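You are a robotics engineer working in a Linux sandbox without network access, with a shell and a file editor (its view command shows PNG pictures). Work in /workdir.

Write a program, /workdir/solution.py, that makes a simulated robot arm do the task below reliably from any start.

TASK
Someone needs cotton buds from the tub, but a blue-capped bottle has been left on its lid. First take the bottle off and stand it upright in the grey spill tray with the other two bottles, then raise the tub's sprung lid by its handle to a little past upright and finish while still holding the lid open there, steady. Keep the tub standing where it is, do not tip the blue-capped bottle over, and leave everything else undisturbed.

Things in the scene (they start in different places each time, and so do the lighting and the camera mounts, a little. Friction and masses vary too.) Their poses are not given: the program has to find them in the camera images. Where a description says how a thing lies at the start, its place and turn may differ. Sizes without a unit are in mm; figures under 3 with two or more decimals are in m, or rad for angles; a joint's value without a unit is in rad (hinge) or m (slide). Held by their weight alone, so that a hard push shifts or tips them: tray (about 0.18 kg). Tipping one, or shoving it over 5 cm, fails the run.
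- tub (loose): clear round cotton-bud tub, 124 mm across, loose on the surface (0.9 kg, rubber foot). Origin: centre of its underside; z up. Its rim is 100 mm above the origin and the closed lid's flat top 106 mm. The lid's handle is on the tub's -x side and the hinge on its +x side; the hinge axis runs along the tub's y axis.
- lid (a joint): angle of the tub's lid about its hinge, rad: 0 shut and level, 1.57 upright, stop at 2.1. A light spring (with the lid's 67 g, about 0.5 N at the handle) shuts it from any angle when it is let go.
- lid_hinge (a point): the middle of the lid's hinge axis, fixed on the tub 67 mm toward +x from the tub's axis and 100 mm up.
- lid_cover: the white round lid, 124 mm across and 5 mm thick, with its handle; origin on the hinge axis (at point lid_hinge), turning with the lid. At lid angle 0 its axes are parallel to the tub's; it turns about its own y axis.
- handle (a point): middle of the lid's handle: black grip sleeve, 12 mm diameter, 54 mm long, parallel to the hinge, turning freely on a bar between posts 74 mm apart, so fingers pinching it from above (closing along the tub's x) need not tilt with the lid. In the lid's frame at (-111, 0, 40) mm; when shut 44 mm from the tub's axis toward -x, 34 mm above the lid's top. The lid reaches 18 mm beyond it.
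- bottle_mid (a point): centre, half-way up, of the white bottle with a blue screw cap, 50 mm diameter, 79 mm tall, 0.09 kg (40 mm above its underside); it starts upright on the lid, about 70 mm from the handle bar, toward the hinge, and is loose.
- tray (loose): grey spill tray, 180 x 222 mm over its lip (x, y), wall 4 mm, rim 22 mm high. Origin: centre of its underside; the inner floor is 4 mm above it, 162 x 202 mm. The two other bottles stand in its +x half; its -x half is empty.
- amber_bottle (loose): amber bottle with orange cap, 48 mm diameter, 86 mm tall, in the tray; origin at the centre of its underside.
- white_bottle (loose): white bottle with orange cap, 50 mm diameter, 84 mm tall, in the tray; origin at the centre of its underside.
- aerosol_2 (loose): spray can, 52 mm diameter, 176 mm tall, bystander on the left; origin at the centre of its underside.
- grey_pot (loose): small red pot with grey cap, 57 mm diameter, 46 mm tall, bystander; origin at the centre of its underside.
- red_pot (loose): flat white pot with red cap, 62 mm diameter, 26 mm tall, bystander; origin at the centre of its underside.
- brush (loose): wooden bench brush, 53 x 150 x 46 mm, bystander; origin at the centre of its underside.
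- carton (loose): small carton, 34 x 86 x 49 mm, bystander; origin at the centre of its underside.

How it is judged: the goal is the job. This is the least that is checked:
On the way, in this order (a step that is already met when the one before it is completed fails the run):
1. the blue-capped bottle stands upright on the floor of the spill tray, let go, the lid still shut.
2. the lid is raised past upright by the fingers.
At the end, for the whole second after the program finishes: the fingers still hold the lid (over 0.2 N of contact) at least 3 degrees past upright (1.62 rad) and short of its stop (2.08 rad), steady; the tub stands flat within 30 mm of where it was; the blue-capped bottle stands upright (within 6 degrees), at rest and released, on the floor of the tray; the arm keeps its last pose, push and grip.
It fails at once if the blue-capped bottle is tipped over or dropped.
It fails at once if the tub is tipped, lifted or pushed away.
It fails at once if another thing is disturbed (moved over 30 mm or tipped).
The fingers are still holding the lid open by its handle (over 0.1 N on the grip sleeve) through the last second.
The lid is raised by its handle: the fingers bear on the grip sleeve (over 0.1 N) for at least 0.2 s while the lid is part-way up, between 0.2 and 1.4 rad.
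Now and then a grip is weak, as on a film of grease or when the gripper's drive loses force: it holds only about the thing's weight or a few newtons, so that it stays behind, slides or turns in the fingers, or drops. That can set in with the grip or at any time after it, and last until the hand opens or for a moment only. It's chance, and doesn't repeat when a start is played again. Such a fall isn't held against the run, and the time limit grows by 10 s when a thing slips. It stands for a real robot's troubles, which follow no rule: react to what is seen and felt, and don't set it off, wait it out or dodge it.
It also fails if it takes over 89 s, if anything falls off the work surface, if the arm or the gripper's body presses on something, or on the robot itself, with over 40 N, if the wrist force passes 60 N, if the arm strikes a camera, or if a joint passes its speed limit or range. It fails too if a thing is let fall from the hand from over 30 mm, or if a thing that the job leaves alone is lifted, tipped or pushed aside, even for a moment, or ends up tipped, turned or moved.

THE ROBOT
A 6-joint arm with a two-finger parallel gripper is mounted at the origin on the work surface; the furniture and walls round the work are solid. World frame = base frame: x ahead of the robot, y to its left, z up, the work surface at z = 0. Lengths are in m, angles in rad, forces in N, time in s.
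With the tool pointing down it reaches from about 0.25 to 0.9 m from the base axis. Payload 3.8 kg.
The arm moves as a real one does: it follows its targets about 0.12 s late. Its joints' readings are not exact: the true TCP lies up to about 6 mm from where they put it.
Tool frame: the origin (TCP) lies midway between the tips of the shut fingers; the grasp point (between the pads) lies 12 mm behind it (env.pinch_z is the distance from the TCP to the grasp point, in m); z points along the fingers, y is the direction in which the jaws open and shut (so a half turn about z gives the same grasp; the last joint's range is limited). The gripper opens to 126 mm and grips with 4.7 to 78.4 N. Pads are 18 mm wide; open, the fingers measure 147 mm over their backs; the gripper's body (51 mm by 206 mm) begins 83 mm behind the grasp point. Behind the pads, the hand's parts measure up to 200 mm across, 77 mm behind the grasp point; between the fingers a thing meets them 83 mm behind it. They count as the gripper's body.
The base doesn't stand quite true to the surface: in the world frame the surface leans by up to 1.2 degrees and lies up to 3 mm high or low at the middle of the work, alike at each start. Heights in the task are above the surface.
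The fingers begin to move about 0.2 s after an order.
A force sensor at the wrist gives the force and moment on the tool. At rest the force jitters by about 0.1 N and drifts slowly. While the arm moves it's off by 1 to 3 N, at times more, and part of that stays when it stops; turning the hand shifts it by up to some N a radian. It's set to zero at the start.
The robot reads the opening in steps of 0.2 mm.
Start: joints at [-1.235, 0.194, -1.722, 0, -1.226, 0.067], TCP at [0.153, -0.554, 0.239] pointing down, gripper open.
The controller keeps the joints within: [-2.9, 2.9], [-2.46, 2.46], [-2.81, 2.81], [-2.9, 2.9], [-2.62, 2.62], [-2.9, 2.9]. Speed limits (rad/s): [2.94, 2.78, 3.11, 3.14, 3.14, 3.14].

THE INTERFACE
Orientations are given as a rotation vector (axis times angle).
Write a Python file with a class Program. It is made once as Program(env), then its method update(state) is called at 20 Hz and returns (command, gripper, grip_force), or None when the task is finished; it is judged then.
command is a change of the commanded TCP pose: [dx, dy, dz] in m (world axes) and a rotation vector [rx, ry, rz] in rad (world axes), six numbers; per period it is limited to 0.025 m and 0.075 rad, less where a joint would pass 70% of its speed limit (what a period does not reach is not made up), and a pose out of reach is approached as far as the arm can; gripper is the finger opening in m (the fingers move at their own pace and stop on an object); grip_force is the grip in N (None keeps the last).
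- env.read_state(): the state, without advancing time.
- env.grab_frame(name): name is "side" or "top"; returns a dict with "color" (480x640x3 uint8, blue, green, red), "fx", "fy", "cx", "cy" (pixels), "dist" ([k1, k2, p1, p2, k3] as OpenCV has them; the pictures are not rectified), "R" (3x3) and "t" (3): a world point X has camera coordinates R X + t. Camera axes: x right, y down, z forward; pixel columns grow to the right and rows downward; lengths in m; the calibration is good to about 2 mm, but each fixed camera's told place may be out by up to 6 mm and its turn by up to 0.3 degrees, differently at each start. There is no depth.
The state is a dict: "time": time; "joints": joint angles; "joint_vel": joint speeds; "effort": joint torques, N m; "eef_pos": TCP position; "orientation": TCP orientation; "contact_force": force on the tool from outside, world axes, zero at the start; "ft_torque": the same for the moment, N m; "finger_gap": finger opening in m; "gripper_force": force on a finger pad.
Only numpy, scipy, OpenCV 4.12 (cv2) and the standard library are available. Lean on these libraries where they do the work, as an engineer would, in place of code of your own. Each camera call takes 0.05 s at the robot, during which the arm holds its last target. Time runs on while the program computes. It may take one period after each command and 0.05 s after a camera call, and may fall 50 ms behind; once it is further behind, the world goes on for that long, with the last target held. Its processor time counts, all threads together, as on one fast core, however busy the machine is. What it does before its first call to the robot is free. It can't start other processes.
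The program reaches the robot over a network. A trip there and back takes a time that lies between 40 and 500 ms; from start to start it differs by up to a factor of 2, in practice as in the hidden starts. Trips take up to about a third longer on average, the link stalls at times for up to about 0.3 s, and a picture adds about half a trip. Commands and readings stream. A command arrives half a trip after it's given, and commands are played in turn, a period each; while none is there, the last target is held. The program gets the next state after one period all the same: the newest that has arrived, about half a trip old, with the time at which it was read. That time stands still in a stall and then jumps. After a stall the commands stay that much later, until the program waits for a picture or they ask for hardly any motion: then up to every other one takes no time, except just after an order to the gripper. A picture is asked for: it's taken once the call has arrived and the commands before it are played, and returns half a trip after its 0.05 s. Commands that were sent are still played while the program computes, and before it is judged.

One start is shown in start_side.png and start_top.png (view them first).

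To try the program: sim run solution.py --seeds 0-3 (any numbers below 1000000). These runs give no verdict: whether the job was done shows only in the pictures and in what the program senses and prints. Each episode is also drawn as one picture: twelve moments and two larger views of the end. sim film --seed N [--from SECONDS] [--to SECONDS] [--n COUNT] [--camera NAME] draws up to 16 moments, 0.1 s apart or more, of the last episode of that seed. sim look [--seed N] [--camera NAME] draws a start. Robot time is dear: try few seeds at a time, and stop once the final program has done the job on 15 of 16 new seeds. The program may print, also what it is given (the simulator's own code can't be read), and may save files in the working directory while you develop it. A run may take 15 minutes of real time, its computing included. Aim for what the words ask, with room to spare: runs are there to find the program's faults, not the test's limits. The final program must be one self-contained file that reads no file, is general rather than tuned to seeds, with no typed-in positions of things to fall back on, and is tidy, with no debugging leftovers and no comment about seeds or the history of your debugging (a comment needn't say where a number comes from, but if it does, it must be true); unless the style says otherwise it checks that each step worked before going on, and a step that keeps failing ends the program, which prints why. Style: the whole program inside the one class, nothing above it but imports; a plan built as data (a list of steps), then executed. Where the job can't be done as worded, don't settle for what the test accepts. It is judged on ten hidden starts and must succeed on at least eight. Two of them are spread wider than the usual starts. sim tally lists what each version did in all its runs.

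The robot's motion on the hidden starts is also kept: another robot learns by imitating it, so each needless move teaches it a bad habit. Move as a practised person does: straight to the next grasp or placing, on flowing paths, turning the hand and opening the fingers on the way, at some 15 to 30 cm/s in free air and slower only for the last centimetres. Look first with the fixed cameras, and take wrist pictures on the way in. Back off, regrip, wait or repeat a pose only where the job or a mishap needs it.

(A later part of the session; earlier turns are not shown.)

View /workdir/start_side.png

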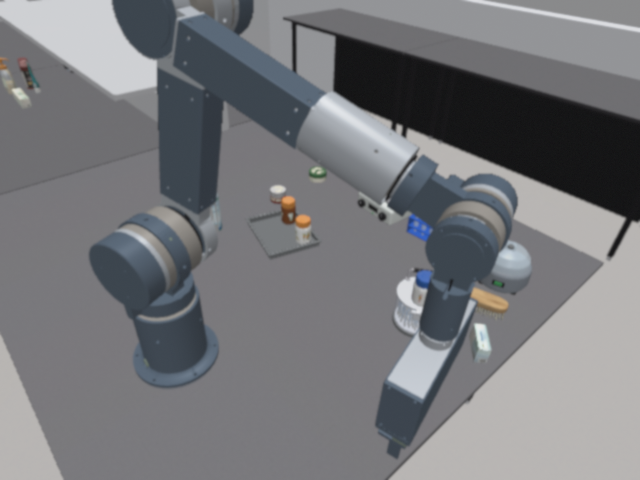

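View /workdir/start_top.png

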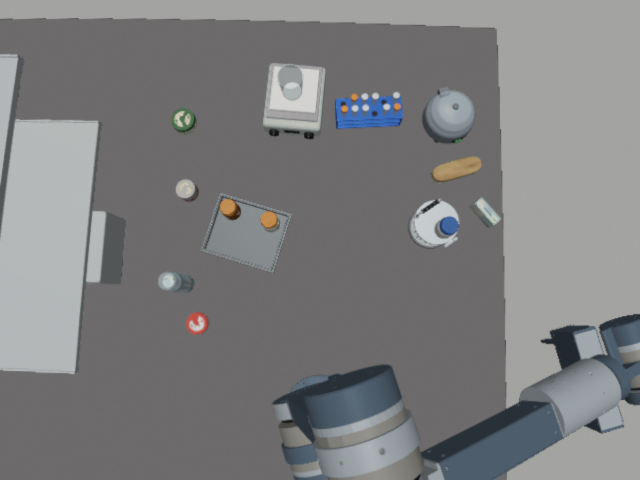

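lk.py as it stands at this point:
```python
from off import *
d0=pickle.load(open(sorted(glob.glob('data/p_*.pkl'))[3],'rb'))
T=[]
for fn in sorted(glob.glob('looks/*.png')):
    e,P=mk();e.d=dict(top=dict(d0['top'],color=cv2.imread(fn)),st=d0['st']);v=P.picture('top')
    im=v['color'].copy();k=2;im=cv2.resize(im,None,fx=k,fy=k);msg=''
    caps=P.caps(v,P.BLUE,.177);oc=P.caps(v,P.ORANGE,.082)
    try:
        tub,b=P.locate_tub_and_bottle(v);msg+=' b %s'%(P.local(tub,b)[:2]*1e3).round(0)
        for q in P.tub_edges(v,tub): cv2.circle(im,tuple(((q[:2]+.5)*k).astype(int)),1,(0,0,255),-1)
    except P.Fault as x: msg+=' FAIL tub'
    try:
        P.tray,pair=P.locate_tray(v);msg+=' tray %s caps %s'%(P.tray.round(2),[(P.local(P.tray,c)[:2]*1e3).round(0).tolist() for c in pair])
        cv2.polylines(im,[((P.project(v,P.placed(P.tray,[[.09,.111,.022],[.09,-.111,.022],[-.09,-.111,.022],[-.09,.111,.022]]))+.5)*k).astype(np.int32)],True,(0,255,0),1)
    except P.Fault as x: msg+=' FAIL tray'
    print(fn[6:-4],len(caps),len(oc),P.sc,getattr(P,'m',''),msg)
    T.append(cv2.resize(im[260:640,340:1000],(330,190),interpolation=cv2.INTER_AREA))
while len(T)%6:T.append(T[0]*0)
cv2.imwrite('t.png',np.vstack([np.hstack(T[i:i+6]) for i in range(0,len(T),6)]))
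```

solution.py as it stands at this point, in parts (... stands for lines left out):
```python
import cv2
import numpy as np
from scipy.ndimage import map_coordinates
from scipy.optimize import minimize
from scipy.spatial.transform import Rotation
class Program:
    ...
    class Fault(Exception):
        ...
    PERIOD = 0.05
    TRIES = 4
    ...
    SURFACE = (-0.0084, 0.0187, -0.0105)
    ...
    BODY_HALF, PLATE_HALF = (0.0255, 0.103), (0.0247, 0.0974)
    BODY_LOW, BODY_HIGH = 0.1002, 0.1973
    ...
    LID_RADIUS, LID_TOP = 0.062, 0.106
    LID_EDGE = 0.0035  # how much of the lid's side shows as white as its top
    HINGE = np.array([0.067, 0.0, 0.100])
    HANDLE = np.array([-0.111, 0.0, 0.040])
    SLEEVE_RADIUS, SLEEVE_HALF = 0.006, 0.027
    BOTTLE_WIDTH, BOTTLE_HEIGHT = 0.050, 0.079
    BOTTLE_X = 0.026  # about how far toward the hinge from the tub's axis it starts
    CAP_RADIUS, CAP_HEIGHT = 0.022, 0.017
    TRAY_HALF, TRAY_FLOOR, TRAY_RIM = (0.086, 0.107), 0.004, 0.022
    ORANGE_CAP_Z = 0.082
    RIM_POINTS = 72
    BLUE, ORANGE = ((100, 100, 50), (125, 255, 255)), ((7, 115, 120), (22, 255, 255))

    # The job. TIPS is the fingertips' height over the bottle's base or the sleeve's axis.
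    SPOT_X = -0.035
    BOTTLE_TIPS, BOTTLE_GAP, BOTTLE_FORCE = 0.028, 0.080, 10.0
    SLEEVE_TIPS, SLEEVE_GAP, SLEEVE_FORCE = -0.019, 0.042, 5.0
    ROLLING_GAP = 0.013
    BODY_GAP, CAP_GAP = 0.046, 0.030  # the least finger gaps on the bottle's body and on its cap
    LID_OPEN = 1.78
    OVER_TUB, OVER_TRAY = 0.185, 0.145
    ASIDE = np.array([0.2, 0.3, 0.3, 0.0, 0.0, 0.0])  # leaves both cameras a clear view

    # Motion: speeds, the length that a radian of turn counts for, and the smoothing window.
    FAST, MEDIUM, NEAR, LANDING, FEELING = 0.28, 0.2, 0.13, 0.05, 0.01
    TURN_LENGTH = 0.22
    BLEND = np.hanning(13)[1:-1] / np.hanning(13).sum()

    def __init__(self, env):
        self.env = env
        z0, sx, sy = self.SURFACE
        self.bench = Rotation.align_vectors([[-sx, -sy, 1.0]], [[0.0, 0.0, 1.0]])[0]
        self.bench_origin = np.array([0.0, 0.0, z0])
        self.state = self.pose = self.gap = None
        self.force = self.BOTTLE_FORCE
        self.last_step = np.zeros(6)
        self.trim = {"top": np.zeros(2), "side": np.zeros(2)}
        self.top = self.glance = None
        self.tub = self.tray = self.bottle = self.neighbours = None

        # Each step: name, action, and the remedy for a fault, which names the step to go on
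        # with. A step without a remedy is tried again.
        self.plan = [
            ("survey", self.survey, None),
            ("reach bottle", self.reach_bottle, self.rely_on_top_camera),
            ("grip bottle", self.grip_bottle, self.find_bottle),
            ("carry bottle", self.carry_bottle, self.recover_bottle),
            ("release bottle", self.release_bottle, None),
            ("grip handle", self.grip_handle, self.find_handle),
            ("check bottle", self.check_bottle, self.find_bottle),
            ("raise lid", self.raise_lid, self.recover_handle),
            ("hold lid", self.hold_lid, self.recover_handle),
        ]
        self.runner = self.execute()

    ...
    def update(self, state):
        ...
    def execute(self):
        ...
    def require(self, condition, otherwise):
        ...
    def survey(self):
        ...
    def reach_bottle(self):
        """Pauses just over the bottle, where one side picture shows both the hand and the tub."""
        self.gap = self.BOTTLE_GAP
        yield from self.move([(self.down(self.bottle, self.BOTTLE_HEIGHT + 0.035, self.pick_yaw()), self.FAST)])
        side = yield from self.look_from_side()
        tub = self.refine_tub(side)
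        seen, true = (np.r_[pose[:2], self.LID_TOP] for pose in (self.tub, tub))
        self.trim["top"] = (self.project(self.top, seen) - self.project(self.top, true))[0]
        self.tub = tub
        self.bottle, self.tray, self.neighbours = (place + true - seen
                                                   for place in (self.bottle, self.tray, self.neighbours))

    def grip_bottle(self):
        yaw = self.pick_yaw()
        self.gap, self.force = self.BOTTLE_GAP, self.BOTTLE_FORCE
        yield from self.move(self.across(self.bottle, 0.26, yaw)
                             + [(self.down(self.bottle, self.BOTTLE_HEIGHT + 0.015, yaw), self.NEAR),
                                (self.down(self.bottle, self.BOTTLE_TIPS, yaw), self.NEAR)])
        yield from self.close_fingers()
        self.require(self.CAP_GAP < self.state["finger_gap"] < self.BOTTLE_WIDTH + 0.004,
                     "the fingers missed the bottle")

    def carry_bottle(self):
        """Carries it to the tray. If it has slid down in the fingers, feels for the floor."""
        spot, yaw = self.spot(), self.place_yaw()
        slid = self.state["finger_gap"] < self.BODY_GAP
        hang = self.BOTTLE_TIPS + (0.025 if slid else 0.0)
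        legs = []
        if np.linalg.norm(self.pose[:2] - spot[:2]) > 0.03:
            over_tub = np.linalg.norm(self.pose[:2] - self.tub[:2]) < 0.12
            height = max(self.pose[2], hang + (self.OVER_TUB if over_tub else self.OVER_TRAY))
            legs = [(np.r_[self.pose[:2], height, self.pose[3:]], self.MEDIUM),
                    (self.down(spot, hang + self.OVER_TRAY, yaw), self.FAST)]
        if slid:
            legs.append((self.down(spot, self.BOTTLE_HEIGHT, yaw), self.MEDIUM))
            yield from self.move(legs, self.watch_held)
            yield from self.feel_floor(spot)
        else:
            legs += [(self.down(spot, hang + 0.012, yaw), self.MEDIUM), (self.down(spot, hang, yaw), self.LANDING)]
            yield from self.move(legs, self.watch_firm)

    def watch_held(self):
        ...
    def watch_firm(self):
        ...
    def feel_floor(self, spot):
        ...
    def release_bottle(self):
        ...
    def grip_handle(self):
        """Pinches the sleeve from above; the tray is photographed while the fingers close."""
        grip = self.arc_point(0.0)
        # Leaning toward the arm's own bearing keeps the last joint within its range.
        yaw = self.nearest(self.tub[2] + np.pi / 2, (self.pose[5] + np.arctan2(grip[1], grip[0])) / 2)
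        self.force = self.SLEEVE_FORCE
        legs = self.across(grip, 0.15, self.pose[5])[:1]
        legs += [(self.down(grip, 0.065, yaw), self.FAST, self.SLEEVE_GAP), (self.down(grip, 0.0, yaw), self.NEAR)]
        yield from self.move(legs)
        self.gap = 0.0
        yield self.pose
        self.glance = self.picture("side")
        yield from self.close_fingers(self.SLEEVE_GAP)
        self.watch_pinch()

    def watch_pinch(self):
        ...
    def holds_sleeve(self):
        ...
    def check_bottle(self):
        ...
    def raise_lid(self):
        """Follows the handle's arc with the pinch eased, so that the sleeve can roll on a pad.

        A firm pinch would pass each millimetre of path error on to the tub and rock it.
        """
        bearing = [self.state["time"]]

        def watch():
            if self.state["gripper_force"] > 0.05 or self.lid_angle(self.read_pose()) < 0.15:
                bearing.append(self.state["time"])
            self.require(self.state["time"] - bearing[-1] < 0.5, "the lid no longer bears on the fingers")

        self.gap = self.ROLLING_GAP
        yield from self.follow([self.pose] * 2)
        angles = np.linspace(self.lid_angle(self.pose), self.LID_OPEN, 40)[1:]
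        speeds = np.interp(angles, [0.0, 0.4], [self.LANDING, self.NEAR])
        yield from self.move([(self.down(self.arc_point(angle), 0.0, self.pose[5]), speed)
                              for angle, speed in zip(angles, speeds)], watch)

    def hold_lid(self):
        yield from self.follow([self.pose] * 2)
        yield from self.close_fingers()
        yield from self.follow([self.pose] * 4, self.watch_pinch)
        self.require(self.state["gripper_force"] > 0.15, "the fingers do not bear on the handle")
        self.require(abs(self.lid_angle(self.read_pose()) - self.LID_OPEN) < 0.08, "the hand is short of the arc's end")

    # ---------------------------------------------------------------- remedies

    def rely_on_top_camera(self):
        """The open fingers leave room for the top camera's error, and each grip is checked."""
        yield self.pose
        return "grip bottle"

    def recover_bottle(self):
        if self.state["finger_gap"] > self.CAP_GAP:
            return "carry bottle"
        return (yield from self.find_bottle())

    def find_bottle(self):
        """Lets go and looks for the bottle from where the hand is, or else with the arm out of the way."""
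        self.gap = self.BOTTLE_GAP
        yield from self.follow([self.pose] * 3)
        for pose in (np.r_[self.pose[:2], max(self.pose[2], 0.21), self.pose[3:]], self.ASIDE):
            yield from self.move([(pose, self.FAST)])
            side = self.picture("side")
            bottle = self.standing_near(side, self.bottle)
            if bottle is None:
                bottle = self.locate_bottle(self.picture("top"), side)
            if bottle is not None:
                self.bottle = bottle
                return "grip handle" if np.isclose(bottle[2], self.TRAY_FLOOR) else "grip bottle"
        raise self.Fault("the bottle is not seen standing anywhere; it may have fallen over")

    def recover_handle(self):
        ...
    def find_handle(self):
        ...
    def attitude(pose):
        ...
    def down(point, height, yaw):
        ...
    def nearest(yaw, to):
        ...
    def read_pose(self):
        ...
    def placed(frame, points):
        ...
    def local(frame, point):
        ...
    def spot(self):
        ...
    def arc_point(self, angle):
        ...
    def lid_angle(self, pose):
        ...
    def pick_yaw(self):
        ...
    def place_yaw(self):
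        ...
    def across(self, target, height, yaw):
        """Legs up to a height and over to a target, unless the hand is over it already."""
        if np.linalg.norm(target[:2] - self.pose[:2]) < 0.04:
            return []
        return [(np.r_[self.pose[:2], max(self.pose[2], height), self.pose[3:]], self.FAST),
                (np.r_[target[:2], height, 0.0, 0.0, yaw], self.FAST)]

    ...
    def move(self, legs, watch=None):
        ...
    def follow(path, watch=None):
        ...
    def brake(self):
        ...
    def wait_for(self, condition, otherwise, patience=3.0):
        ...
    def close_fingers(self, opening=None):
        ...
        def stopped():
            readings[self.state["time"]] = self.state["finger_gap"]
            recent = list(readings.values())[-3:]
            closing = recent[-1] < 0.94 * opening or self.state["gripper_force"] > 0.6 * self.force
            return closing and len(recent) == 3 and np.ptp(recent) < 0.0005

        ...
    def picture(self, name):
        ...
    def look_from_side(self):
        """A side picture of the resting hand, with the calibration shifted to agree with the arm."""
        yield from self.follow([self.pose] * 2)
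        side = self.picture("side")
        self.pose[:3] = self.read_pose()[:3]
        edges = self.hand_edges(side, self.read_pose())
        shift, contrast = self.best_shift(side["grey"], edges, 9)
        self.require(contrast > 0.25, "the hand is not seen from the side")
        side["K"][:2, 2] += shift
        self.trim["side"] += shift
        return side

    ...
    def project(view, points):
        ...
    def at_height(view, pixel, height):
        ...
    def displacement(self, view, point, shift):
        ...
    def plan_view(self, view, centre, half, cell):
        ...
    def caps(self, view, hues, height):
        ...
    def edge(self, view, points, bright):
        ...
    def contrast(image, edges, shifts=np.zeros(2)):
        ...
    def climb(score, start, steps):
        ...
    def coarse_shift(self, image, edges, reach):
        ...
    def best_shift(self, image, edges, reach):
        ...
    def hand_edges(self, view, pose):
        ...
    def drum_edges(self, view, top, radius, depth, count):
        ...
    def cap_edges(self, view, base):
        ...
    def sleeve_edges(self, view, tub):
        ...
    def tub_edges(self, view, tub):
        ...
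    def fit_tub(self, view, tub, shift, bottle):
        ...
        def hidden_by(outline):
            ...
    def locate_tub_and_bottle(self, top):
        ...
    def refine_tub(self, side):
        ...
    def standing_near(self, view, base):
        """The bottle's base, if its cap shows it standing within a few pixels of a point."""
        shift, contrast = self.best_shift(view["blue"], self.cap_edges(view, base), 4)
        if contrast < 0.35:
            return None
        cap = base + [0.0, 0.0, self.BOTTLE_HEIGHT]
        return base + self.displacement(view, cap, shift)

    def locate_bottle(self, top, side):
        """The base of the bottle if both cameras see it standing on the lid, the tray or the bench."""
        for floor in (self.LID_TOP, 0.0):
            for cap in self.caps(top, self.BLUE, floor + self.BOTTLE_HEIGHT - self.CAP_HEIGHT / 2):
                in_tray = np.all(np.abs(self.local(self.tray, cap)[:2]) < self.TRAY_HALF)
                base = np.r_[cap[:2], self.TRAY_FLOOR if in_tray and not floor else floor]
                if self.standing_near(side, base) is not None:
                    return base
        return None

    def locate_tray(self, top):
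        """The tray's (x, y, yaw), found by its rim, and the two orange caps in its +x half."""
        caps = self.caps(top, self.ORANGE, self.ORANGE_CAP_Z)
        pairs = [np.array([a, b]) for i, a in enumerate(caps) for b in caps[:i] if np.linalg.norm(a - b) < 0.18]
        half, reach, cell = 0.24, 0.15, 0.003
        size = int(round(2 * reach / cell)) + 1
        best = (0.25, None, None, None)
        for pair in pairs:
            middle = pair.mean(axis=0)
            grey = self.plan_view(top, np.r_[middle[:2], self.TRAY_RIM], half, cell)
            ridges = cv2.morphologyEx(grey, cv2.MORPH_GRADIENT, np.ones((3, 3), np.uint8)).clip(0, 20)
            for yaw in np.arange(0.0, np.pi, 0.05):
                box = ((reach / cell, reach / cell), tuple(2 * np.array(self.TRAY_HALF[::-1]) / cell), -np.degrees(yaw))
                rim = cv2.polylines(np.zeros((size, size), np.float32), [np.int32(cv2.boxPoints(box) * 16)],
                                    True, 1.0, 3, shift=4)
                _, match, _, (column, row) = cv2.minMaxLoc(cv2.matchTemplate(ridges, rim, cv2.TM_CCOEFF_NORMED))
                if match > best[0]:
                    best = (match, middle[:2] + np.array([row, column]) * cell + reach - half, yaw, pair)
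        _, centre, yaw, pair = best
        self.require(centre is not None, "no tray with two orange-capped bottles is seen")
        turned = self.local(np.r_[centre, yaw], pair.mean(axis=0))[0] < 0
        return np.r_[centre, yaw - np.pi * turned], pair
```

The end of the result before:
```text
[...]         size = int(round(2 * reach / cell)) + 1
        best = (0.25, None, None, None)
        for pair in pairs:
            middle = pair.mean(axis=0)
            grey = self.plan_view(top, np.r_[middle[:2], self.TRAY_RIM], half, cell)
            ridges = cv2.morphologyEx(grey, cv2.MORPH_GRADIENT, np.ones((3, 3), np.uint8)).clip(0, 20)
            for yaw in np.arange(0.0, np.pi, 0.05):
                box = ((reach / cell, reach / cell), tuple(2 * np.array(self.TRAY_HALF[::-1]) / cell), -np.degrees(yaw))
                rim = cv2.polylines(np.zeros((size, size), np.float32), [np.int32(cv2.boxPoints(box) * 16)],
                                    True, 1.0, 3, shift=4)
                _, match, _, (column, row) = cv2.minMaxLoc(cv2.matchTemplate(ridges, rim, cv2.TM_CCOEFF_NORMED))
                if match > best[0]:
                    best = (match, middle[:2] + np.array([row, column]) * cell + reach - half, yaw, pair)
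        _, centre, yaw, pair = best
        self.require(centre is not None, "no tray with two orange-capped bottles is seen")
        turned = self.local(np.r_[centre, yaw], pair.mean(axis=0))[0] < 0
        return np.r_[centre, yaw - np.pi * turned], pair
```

```bash
cd /workdir; python3 - <<'E'
s=open('solution.py').read()
def rep(a,b):
    global s
    assert s.count(a)==1,a
    s=s.replace(a,b)
a=s.index("    def locate_bottle(");b=s.index("    def locate_tray")
s=s[:a]+'''    def locate_bottle(self, top):
        """The base of the bottle, if it is seen standing on the lid, in the tray or on the bench."""
        middle = self.BOTTLE_HEIGHT - self.CAP_HEIGHT / 2
        bases = [np.r_[cap[:2], self.LID_TOP] for cap in self.caps(top, self.BLUE, self.LID_TOP + middle)
                 if np.linalg.norm(cap[:2] - self.tub[:2]) < self.LID_RADIUS - 0.007]
        for cap in self.caps(top, self.BLUE, middle):
            in_tray = np.all(np.abs(self.local(self.tray, cap)[:2]) < self.TRAY_HALF)
            bases.append(np.r_[cap[:2], self.TRAY_FLOOR if in_tray else 0.0])
        return next((base for base in bases if self.standing_near(top, base) is not None), None)

'''+s[b:]
rep('''            side = self.picture("side")
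            bottle = self.standing_near(side, self.bottle)
''','''            bottle = self.standing_near(self.picture("side"), self.bottle)
''')
rep('self.locate_bottle(self.picture("top"), side)','self.locate_bottle(self.picture("top"))')
rep("recent[-1] < 0.94 * opening or","recent[-1] < max(0.94 * opening, 0.002) or")
rep('''        self.pose[:3] = self.read_pose()[:3]
''','''        yield from self.wait_for(lambda: np.linalg.norm((self.read_pose() - self.pose)[:3]) < 0.005,
                                 "the hand did not arrive")
        self.pose[:3] = self.read_pose()[:3]
''')
rep("    OVER_TUB, OVER_TRAY = 0.185, 0.145\n",'''    OVER_TUB, OVER_TRAY = 0.185, 0.145  # heights of the carried bottle's base
    OVER_ALL, OVER_NEIGHBOURS = 0.22, 0.15  # heights of the empty fingertips
''')
rep("self.down(self.bottle, self.BOTTLE_HEIGHT + 0.035, self.pick_yaw())","self.down(self.bottle, self.OVER_ALL - self.LID_TOP, self.pick_yaw())")
rep("self.across(self.bottle, 0.26, yaw)","self.across(self.bottle, self.OVER_ALL, yaw)")
rep("self.across(grip, 0.15, self.pose[5])[:1]","self.across(grip, self.OVER_NEIGHBOURS, yaw)[:1]")
rep("max(self.pose[2], 0.21), self.pose[3:]]","max(self.pose[2], self.OVER_ALL), self.pose[3:]]")
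rep('''        """Legs up to a height and over to a target, unless the hand is over it already."""
        if np.linalg.norm(target[:2] - self.pose[:2]) < 0.04:''','''        """Legs up to a height and over to a target, unless the hand is over it already."""
        if np.linalg.norm(target[:2] - self.pose[:2]) < 0.035:''')
open('solution.py','w').write(s)
E
awk 'length>120' solution.py
mk(){ (cat solution.py dbg.txt inj.txt | sed 's/s.held_gap+gap/.0495+gap/'; echo "INJ=$2") > $1.py; }
mk inj_a "('carry bottle',1,9,.002)"
(cat solution.py dbg.txt; cat <<'E'
    def grip_bottle(s):
        s.BOTTLE_TIPS=.064
        yield from Base.grip_bottle(s)
        s.BOTTLE_TIPS=.028
E
) > inj_e.py
(cat solution.py dbg.txt; cat <<'E'
    wrong=True
    def spot(s):
        if s.wrong: return np.r_[s.tub[:2]+[-.11,0],0.]
        return Base.spot(s)
    def release_bottle(s):
        s.wrong=False
        yield from Base.release_bottle(s)
E
) > inj_f.py
for p in "a 34" "e 35" "f 31"; do set -- $p; sim run inj_$1.py --seeds $2 | grep -v -E "^    (survey|/work|tub )" & done; wait
```

```text
seed 35: ran (18.25 s, 0.18 s of it while the program computed)
  peaks (forces smoothed over 0.04 s; joint_speed as a share of its limit): {'wrist_N': 25.01, 'joint_speed': 0.22}
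  printed:
    reach bottle    t 4.10 gap 80.0 gf 0.0 F [ 1.1  0.8 -0.2]
    grip bottle     t 6.29 gap 47.3 gf 10.0 F [1.1 1.4 0.9]
    carry bottle    t 9.08 gap 49.2 gf 10.0 F [ 0.4  5.  18.5]
    release bottle  t 9.54 gap 56.8 gf 0.0 F [1.1 0.9 0.7]
    grip handle     t 12.91 gap 11.7 gf 5.0 F [ 2.2 -0.1 -0.2]
    check bottle    t 12.91 gap 11.7 gf 5.0 F [ 2.2 -0.1 -0.2]
    raise lid       t 15.31 gap 13.1 gf 0.2 F [0.2 2.6 0.2]
    hold lid        t 16.21 gap 11.7 gf 5.0 F [-1.7  3.3 -3.6]
    Done: the bottle stands in the tray and the lid is held open.
seed 35 drawn, picture: /workdir/pics/film_36_35.png
1 run
seed 34: ran (21.64 s, 0.12 s of it while the program computed)
  peaks (forces smoothed over 0.04 s; joint_speed as a share of its limit): {'wrist_N': 10.34, 'joint_speed': 0.25}
  printed:
    reach bottle    t 3.00 gap 80.0 gf 0.0 F [ 0.4 -0.2 -0.1]
    grip bottle     t 4.87 gap 48.7 gf 10.0 F [ 0.6 -0.3 -0.6]
    5.7 s, carry bottle: the bottle is slipping
    grip bottle     t 9.09 gap 48.8 gf 10.0 F [ 0.8  0.1 -0.3]
    carry bottle    t 12.45 gap 48.8 gf 10.0 F [ 0.8 -0.3 -0.9]
    release bottle  t 12.89 gap 59.5 gf 0.0 F [ 0.8 -0.4 -0.2]
    grip handle     t 16.45 gap 11.7 gf 5.0 F [1.9 3.4 0.6]
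    check bottle    t 16.45 gap 11.7 gf 5.0 F [1.9 3.4 0.6]
    raise lid       t 18.86 gap 13.1 gf 0.2 F [-1.   0.6 -1. ]
    hold lid        t 19.70 gap 11.7 gf 5.0 F [-0.4  1.4 -0.9]
    Done: the bottle stands in the tray and the lid is held open.
seed 34 drawn, picture: /workdir/pics/film_35_34.png
1 run
seed 31: ran (38.68 s, 0.14 s of it while the program computed)
  peaks (forces smoothed over 0.04 s; joint_speed as a share of its limit): {'wrist_N': 4.39, 'joint_speed': 0.47}
  printed:
    reach bottle    t 4.10 gap 80.0 gf 0.0 F [-1.2 -0.5 -0.3]
    grip bottle     t 6.06 gap 49.0 gf 10.0 F [-1.8  0.3  0.1]
    carry bottle    t 8.21 gap 49.0 gf 10.0 F [-2.  -0.7 -1.3]
    release bottle  t 8.66 gap 52.6 gf 0.0 F [-1.7  0.   0.3]
    grip handle     t 11.88 gap 11.7 gf 5.0 F [2.9 0.4 0.8]
    12.4 s, check bottle: the bottle is not seen standing in the tray
    grip bottle     t 20.82 gap 49.0 gf 10.0 F [-1.8  0.4  1.1]
    21.7 s, carry bottle: the bottle is slipping
    grip bottle     t 25.92 gap 48.8 gf 10.0 F [-2.2 -0.1  0.8]
    carry bottle    t 29.42 gap 48.8 gf 10.0 F [-0.7  0.  -1.3]
    release bottle  t 29.88 gap 52.5 gf 0.0 F [-1.7  0.1  0.2]
    grip handle     t 33.31 gap 11.7 gf 5.0 F [2.4 0.9 0.5]
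    check bottle    t 33.31 gap 11.7 gf 5.0 F [2.4 0.9 0.5]
    raise lid       t 35.71 gap 13.1 gf 0.2 F [-0.7 -0.2 -0.4]
    hold lid        t 36.60 gap 11.7 gf 5.0 F [ 0.7 -0.7 -0.7]
    Done: the bottle stands in the tray and the lid is held open.
seed 31 drawn, picture: /workdir/pics/film_34_31.png
1 run
```

```bash
cd /workdir; python3 - <<'E'
import pickle,glob
for fn in sorted(glob.glob('data/run_*.pkl'))[-3:]:
    d=pickle.load(open(fn,'rb'));T=d['log'][-1][1]['time']
    w=(20.6,22.3) if T>30 else (8.2,9.6) if T<17 else None
    if w: print(fn,[(round(l[1]['time'],2),round(l[1]['finger_gap']*1e3,1),round(l[1]['gripper_force'],1),int(l[4][2]*1e3),round(float(l[1]['contact_force'][2]),1)) for l in d['log'] if w[0]<l[1]['time']<w[1]])
E
sim film --seed 31 --from 20.5 --to 26.5 --n 12 --camera side
```

View /workdir/pics/film_34_31.png

```text
data/run_1799219657996209942.pkl [(20.62, 67.8, 0.0, 28, 0.3), (20.67, 57.4, 0.0, 28, 0.1), (20.71, 49.0, 11.8, 28, 1.9), (20.75, 49.0, 10.0, 28, 1.4), (20.82, 49.0, 10.0, 28, 1.1), (20.87, 49.0, 10.0, 28, 1.2), (20.92, 48.8, 7.4, 28, -0.4), (20.97, 49.0, 3.4, 28, -0.3), (21.0, 49.0, 3.1, 28, -0.5), (21.07, 49.0, 3.1, 28, -0.4), (21.12, 49.0, 3.1, 28, -0.4), (21.17, 49.0, 3.1, 28, -0.5), (21.19, 49.0, 3.1, 28, -0.4), (21.23, 49.0, 3.1, 28, -0.4), (21.23, 49.0, 3.1, 28, -0.4), (21.37, 49.0, 3.1, 31, -1.5), (21.41, 49.0, 3.1, 35, -1.3), (21.46, 49.0, 3.1, 40, -0.3), (21.52, 49.0, 3.0, 46, -0.6), (21.56, 47.5, 2.7, 51, -0.4), (21.61, 47.5, 3.0, 59, -0.6), (21.67, 47.5, 3.1, 69, 0.5), (21.72, 42.8, 0.0, 79, 0.8), (21.76, 24.1, 0.0, 88, -0.4), (21.82, 7.1, 0.0, 100, -0.9), (21.87, 2.4, 0.0, 110, -0.1), (21.91, 1.0, 0.0, 118, -1.3), (21.96, 0.5, 0.0, 128, -1.4), (22.01, 0.5, 0.0, 138, -0.5), (22.06, 0.5, 0.0, 148, -0.7), (22.09, 0.5, 0.0, 155, 0.2), (22.17, 0.5, 0.0, 167, 0.6), (22.22, 0.5, 0.0, 172, 0.9), (22.26, 0.5, 0.0, 176, 0.7)]
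data/run_1799219658488672385.pkl [(8.24, 47.3, 10.0, 173, -0.9), (8.29, 47.3, 10.0, 168, -0.8), (8.32, 47.3, 10.0, 163, -1.7), (8.38, 47.3, 10.0, 154, -0.9), (8.43, 47.3, 10.0, 146, -1.0), (8.49, 47.3, 10.0, 133, -0.8), (8.55, 47.3, 10.0, 121, -1.8), (8.58, 47.3, 10.0, 114, -2.0), (8.63, 47.3, 10.0, 104, -2.4), (8.69, 47.3, 10.0, 92, -1.5), (8.75, 47.3, 10.0, 81, 0.1), (8.79, 47.3, 10.0, 73, -0.4), (8.85, 47.3, 10.0, 64, 18.5), (8.89, 47.3, 10.0, 59, 17.5), (8.93, 47.3, 10.4, 55, 17.8), (8.99, 48.5, 10.0, 49, 15.2), (9.03, 49.0, 10.0, 46, 18.6), (9.08, 49.2, 10.0, 43, 18.5), (9.14, 49.2, 10.0, 41, 18.8), (9.2, 49.2, 10.0, 40, 18.3), (9.24, 49.2, 10.0, 40, 19.4), (9.29, 49.2, 10.0, 39, 19.0), (9.35, 49.2, 10.0, 39, 19.6), (9.39, 49.2, 10.0, 39, 18.0), (9.44, 49.2, 10.0, 39, 18.4), (9.49, 50.1, 0.0, 39, 0.5), (9.54, 56.8, 0.0, 39, 0.7), (9.58, 64.8, 0.0, 38, 0.7)]
picture: /workdir/pics/part_1_31.png
```

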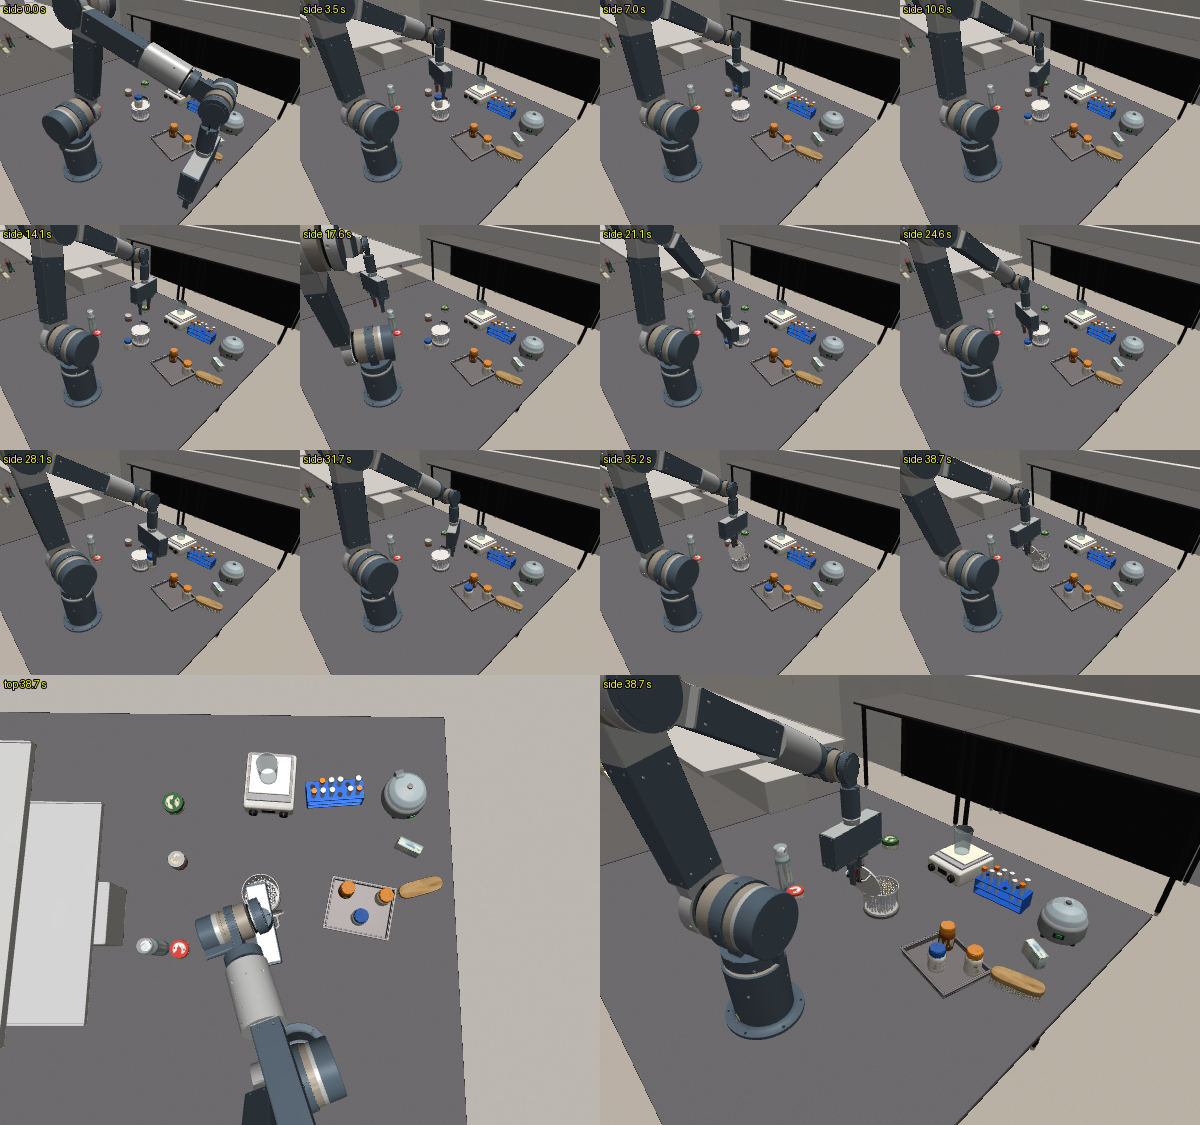

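```bash
cd /workdir; python3 - <<'E'
s=open('solution.py').read()
def rep(a,b):
    global s
    assert s.count(a)==1,a
    s=s.replace(a,b)
a=s.index('        self.require(self.CAP_GAP < self.state');b=s.index("    def release_bottle")
s=s[:a]+'''        self.require(self.holds_bottle(), "the fingers missed the bottle")

    def holds_bottle(self):
        return -0.007 < self.state["finger_gap"] - self.BOTTLE_WIDTH < 0.004

    def carry_bottle(self):
        """Carries it to the tray.

        The grip is light, so a bottle that has slid down in it is just pushed back up by the floor.
        """
        spot, yaw, tips = self.spot(), self.place_yaw(), self.BOTTLE_TIPS
        yield from self.move([(np.r_[self.pose[:2], tips + self.OVER_TUB, self.pose[3:]], self.MEDIUM),
                              (self.down(spot, tips + self.OVER_TRAY, yaw), self.FAST),
                              (self.down(spot, tips + 0.012, yaw), self.MEDIUM),
                              (self.down(spot, tips, yaw), self.GENTLE)],
                             lambda: self.require(self.holds_bottle(), "the bottle slipped from the fingers"))

'''+s[b:]
a=s.index("    def recover_bottle");b=s.index("    def find_bottle")
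s=s[:a]+s[b:]
rep("self.carry_bottle, self.recover_bottle","self.carry_bottle, self.find_bottle")
rep("    BODY_GAP, CAP_GAP = 0.046, 0.030  # the least finger gaps on the bottle's body and on its cap\n","")
rep("FAST, MEDIUM, NEAR, LANDING, FEELING = 0.28, 0.2, 0.13, 0.05, 0.01","FAST, MEDIUM, NEAR, GENTLE = 0.28, 0.2, 0.13, 0.05")
rep("self.LANDING","self.GENTLE")
rep('''        self.require(abs(self.lid_angle(self.read_pose()) - self.LID_OPEN) < 0.08, "the hand is short of the arc's end")''','''        self.require(abs(self.lid_angle(self.read_pose()) - self.LID_OPEN) < 0.08, "the lid is not far enough open")''')
open('solution.py','w').write(s)
E
python3 -m pyflakes solution.py 2>/dev/null; python3 lk.py | grep -c FAIL; md5sum solution.py; sim run solution.py --seeds 200-207
```

```text
0
89277e13867adab48f6adac39bb6ead4  solution.py
seed 200: ran (18.66 s, 0.17 s of it while the program computed)
  peaks (forces smoothed over 0.04 s; joint_speed as a share of its limit): {'wrist_N': 13.28, 'joint_speed': 0.48}
  printed:
    Done: the bottle stands in the tray and the lid is held open.
seed 201: ran (16.86 s, 0.17 s of it while the program computed)
  peaks (forces smoothed over 0.04 s; joint_speed as a share of its limit): {'wrist_N': 4.48, 'joint_speed': 0.37}
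  printed:
    Done: the bottle stands in the tray and the lid is held open.
seed 202: ran (17.15 s, 0.18 s of it while the program computed)
  peaks (forces smoothed over 0.04 s; joint_speed as a share of its limit): {'wrist_N': 5.03, 'joint_speed': 0.23}
  printed:
    Done: the bottle stands in the tray and the lid is held open.
seed 203: ran (18.32 s, 0.17 s of it while the program computed)
  peaks (forces smoothed over 0.04 s; joint_speed as a share of its limit): {'wrist_N': 6.75, 'joint_speed': 0.28}
  printed:
    Done: the bottle stands in the tray and the lid is held open.
seed 204: ran (17.1 s, 0.12 s of it while the program computed)
  peaks (forces smoothed over 0.04 s; joint_speed as a share of its limit): {'wrist_N': 3.64, 'joint_speed': 0.33}
  printed:
    Done: the bottle stands in the tray and the lid is held open.
seed 205: ran (17.74 s, 0.15 s of it while the program computed)
  peaks (forces smoothed over 0.04 s; joint_speed as a share of its limit): {'wrist_N': 5.27, 'joint_speed': 0.37}
  printed:
    Done: the bottle stands in the tray and the lid is held open.
seed 206: ran (18.15 s, 0.16 s of it while the program computed)
  peaks (forces smoothed over 0.04 s; joint_speed as a share of its limit): {'wrist_N': 3.62, 'joint_speed': 0.31}
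  printed:
    Done: the bottle stands in the tray and the lid is held open.
seed 207: ran (17.32 s, 0.14 s of it while the program computed)
  peaks (forces smoothed over 0.04 s; joint_speed as a share of its limit): {'wrist_N': 3.51, 'joint_speed': 0.42}
  printed:
    Done: the bottle stands in the tray and the lid is held open.
seed 200 drawn, picture: /workdir/pics/film_44_200.png
seed 201 drawn, picture: /workdir/pics/film_44_201.png
seed 202 drawn, picture: /workdir/pics/film_44_202.png
seed 203 drawn, picture: /workdir/pics/film_44_203.png
seed 204 drawn, picture: /workdir/pics/film_44_204.png
seed 205 drawn, picture: /workdir/pics/film_44_205.png
seed 206 drawn, picture: /workdir/pics/film_44_206.png
seed 207 drawn, picture: /workdir/pics/film_44_207.png
8 run
```

```bash
cd /workdir; cat > mont.py <<'E'
import cv2,sys,glob,numpy as np
T=[]
for s in range(int(sys.argv[1]),int(sys.argv[2])+1):
    im=cv2.imread(sorted(glob.glob('pics/film_*_%d.png'%s))[-1]);t=cv2.resize(im[760:1030,760:1090],None,fx=1.45,fy=1.45,interpolation=cv2.INTER_CUBIC);cv2.putText(t,str(s),(5,25),0,.8,(0,255,255),2);T.append(t)
cv2.imwrite('t.png',np.vstack([np.hstack(T[i:i+4]) for i in range(0,len(T),4)]))
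E
python3 mont.py 200 207; sim tally | tail -3
```

View /workdir/t.png

```text
version 14, inj_a.py: 1 runs, on seeds 34; peak wrist force 10 N, highest fall 0 mm, largest shift of a thing to be left alone 0 mm
version 15, inj_f.py: 1 runs, on seeds 31; peak wrist force 4 N, highest fall 0 mm, largest shift of a thing to be left alone 0 mm
version 16, solution.py as it stands: 8 runs, on seeds 200-207; peak wrist force 13 N, highest fall 0 mm, largest shift of a thing to be left alone 2 mm
```

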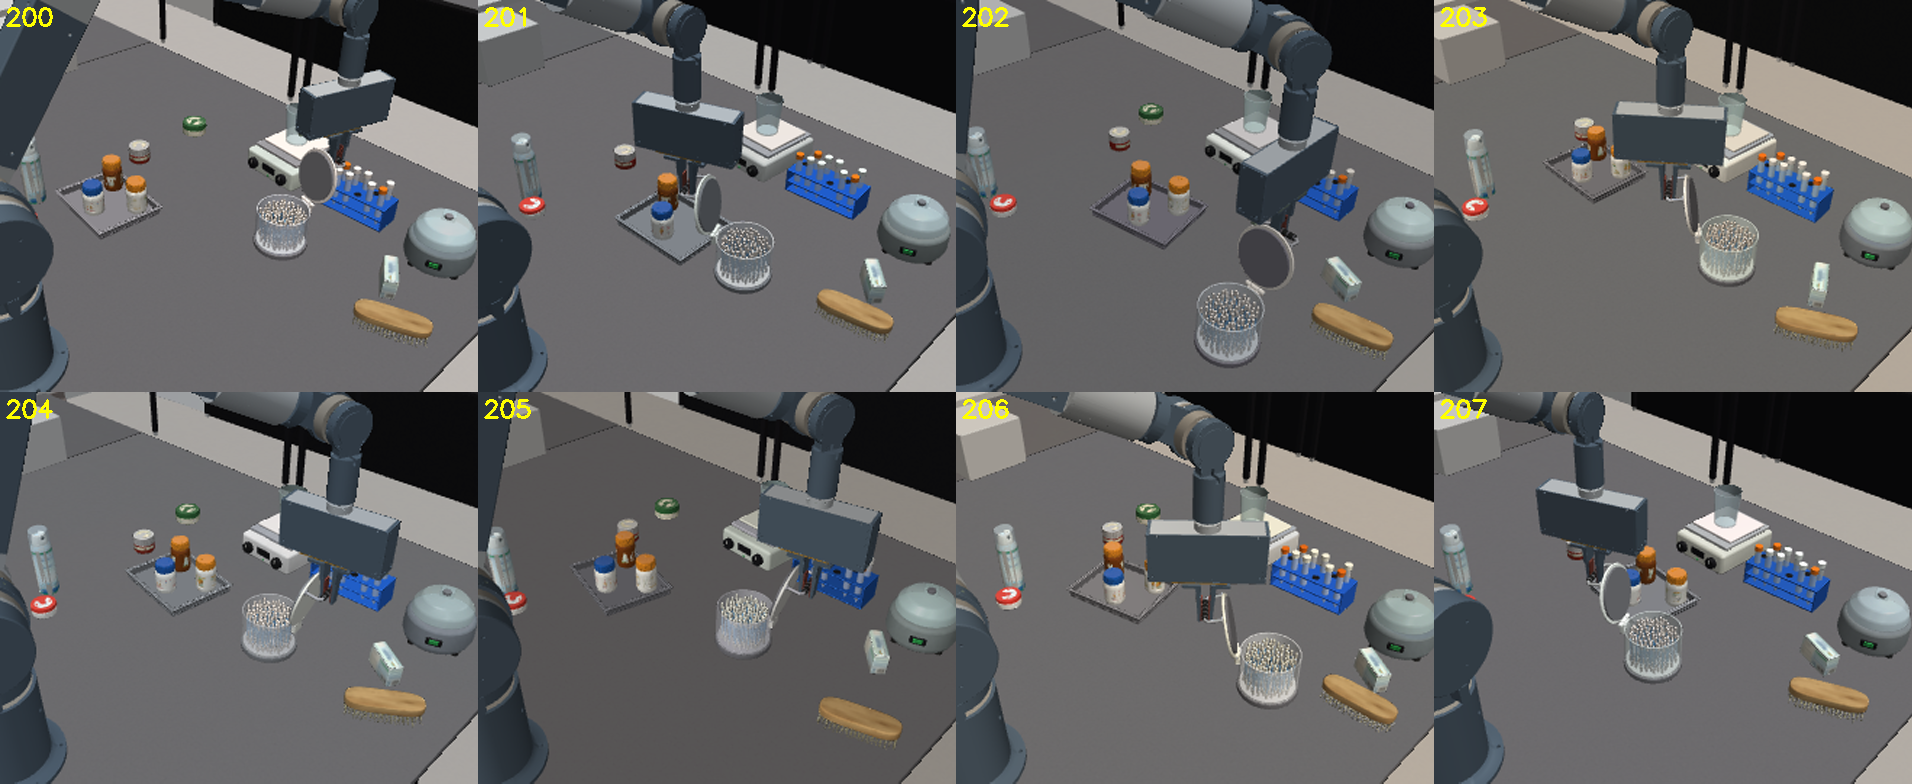

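```bash
cd /workdir; sim run solution.py --seeds 208-215 | grep -v -E "drawn|printed"; python3 mont.py 208 215; sim tally | tail -12; md5sum solution.py
```

View /workdir/t.png

```text
seed 208: ran (18.08 s, 0.09 s of it while the program computed)
  peaks (forces smoothed over 0.04 s; joint_speed as a share of its limit): {'wrist_N': 15.43, 'joint_speed': 0.2}
    Done: the bottle stands in the tray and the lid is held open.
seed 209: ran (18.78 s, 0.15 s of it while the program computed)
  peaks (forces smoothed over 0.04 s; joint_speed as a share of its limit): {'wrist_N': 4.4, 'joint_speed': 0.25}
    Done: the bottle stands in the tray and the lid is held open.
seed 210: ran (20.03 s, 0.1 s of it while the program computed)
  peaks (forces smoothed over 0.04 s; joint_speed as a share of its limit): {'wrist_N': 4.94, 'joint_speed': 0.32}
    Done: the bottle stands in the tray and the lid is held open.
seed 211: ran (17.61 s, 0.1 s of it while the program computed)
  peaks (forces smoothed over 0.04 s; joint_speed as a share of its limit): {'wrist_N': 7.27, 'joint_speed': 0.36}
    Done: the bottle stands in the tray and the lid is held open.
seed 212: ran (19.52 s, 0.12 s of it while the program computed)
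  peaks (forces smoothed over 0.04 s; joint_speed as a share of its limit): {'wrist_N': 4.18, 'joint_speed': 0.24}
    Done: the bottle stands in the tray and the lid is held open.
seed 213: ran (17.21 s, 0.12 s of it while the program computed)
  peaks (forces smoothed over 0.04 s; joint_speed as a share of its limit): {'wrist_N': 5.82, 'joint_speed': 0.27}
    Done: the bottle stands in the tray and the lid is held open.
seed 214: ran (19.07 s, 0.15 s of it while the program computed)
  peaks (forces smoothed over 0.04 s; joint_speed as a share of its limit): {'wrist_N': 13.54, 'joint_speed': 0.22}
    Done: the bottle stands in the tray and the lid is held open.
seed 215: ran (16.37 s, 0.07 s of it while the program computed)
  peaks (forces smoothed over 0.04 s; joint_speed as a share of its limit): {'wrist_N': 5.1, 'joint_speed': 0.19}
    Done: the bottle stands in the tray and the lid is held open.
8 run
version 5, dev.py: 3 runs, on seeds 0-2; peak wrist force 10 N, highest fall 0 mm, largest shift of a thing to be left alone 24 mm
version 6, dev.py: 4 runs, on seeds 2-5; peak wrist force 22 N, highest fall 0 mm, largest shift of a thing to be left alone 1 mm
version 7, dev.py: 5 runs, on seeds 6-10; peak wrist force 6 N, highest fall 0 mm, largest shift of a thing to be left alone 1 mm
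version 8, dev.py: 6 runs, on seeds 6,103,112,115,120,135; peak wrist force 7 N, highest fall 0 mm, largest shift of a thing to be left alone 2 mm
version 9, inj_a.py: 1 runs, on seeds 30; peak wrist force 13 N, highest fall 0 mm, largest shift of a thing to be left alone 1 mm
version 10, inj_b.py: 1 runs, on seeds 31; peak wrist force 3 N, highest fall 121 mm, largest shift of a thing to be left alone 12 mm
version 11, inj_c.py: 1 runs, on seeds 32; peak wrist force 21 N, highest fall 0 mm, largest shift of a thing to be left alone 0 mm
version 12, inj_d.py: 1 runs, on seeds 33; peak wrist force 6 N, highest fall 0 mm, largest shift of a thing to be left alone 2 mm
version 13, inj_e.py: 1 runs, on seeds 35; peak wrist force 25 N, highest fall 0 mm, largest shift of a thing to be left alone 1 mm
version 14, inj_a.py: 1 runs, on seeds 34; peak wrist force 10 N, highest fall 0 mm, largest shift of a thing to be left alone 0 mm
version 15, inj_f.py: 1 runs, on seeds 31; peak wrist force 4 N, highest fall 0 mm, largest shift of a thing to be left alone 0 mm
version 16, solution.py as it stands: 16 runs, on seeds 200-215; peak wrist force 15 N, highest fall 0 mm, largest shift of a thing to be left alone 2 mm
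89277e13867adab48f6adac39bb6ead4  solution.py
```

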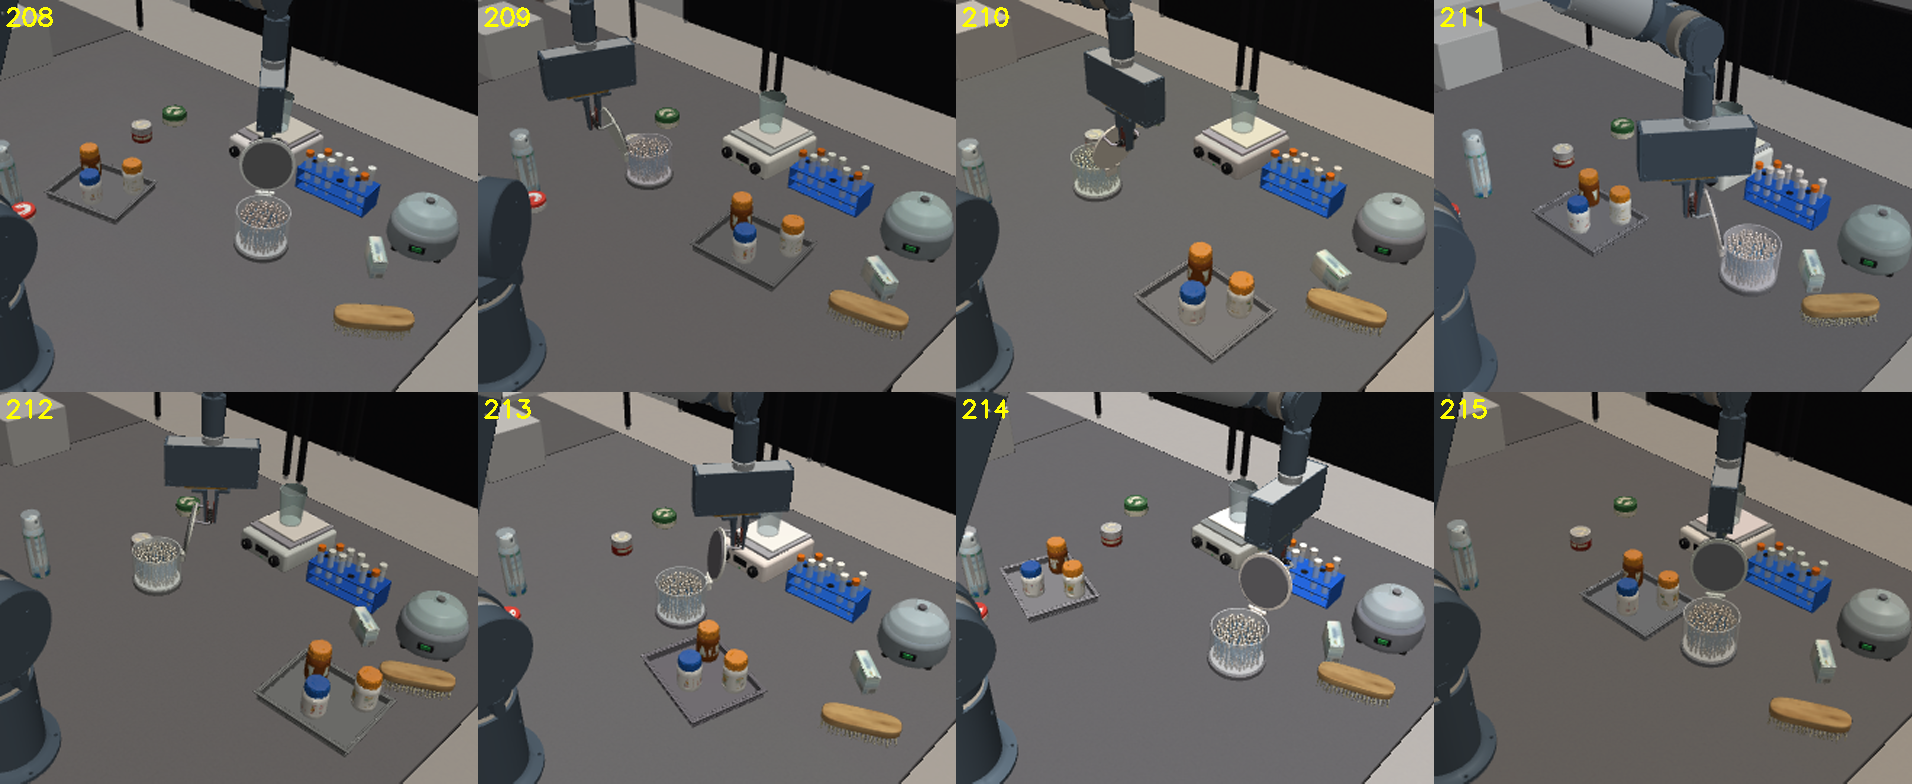

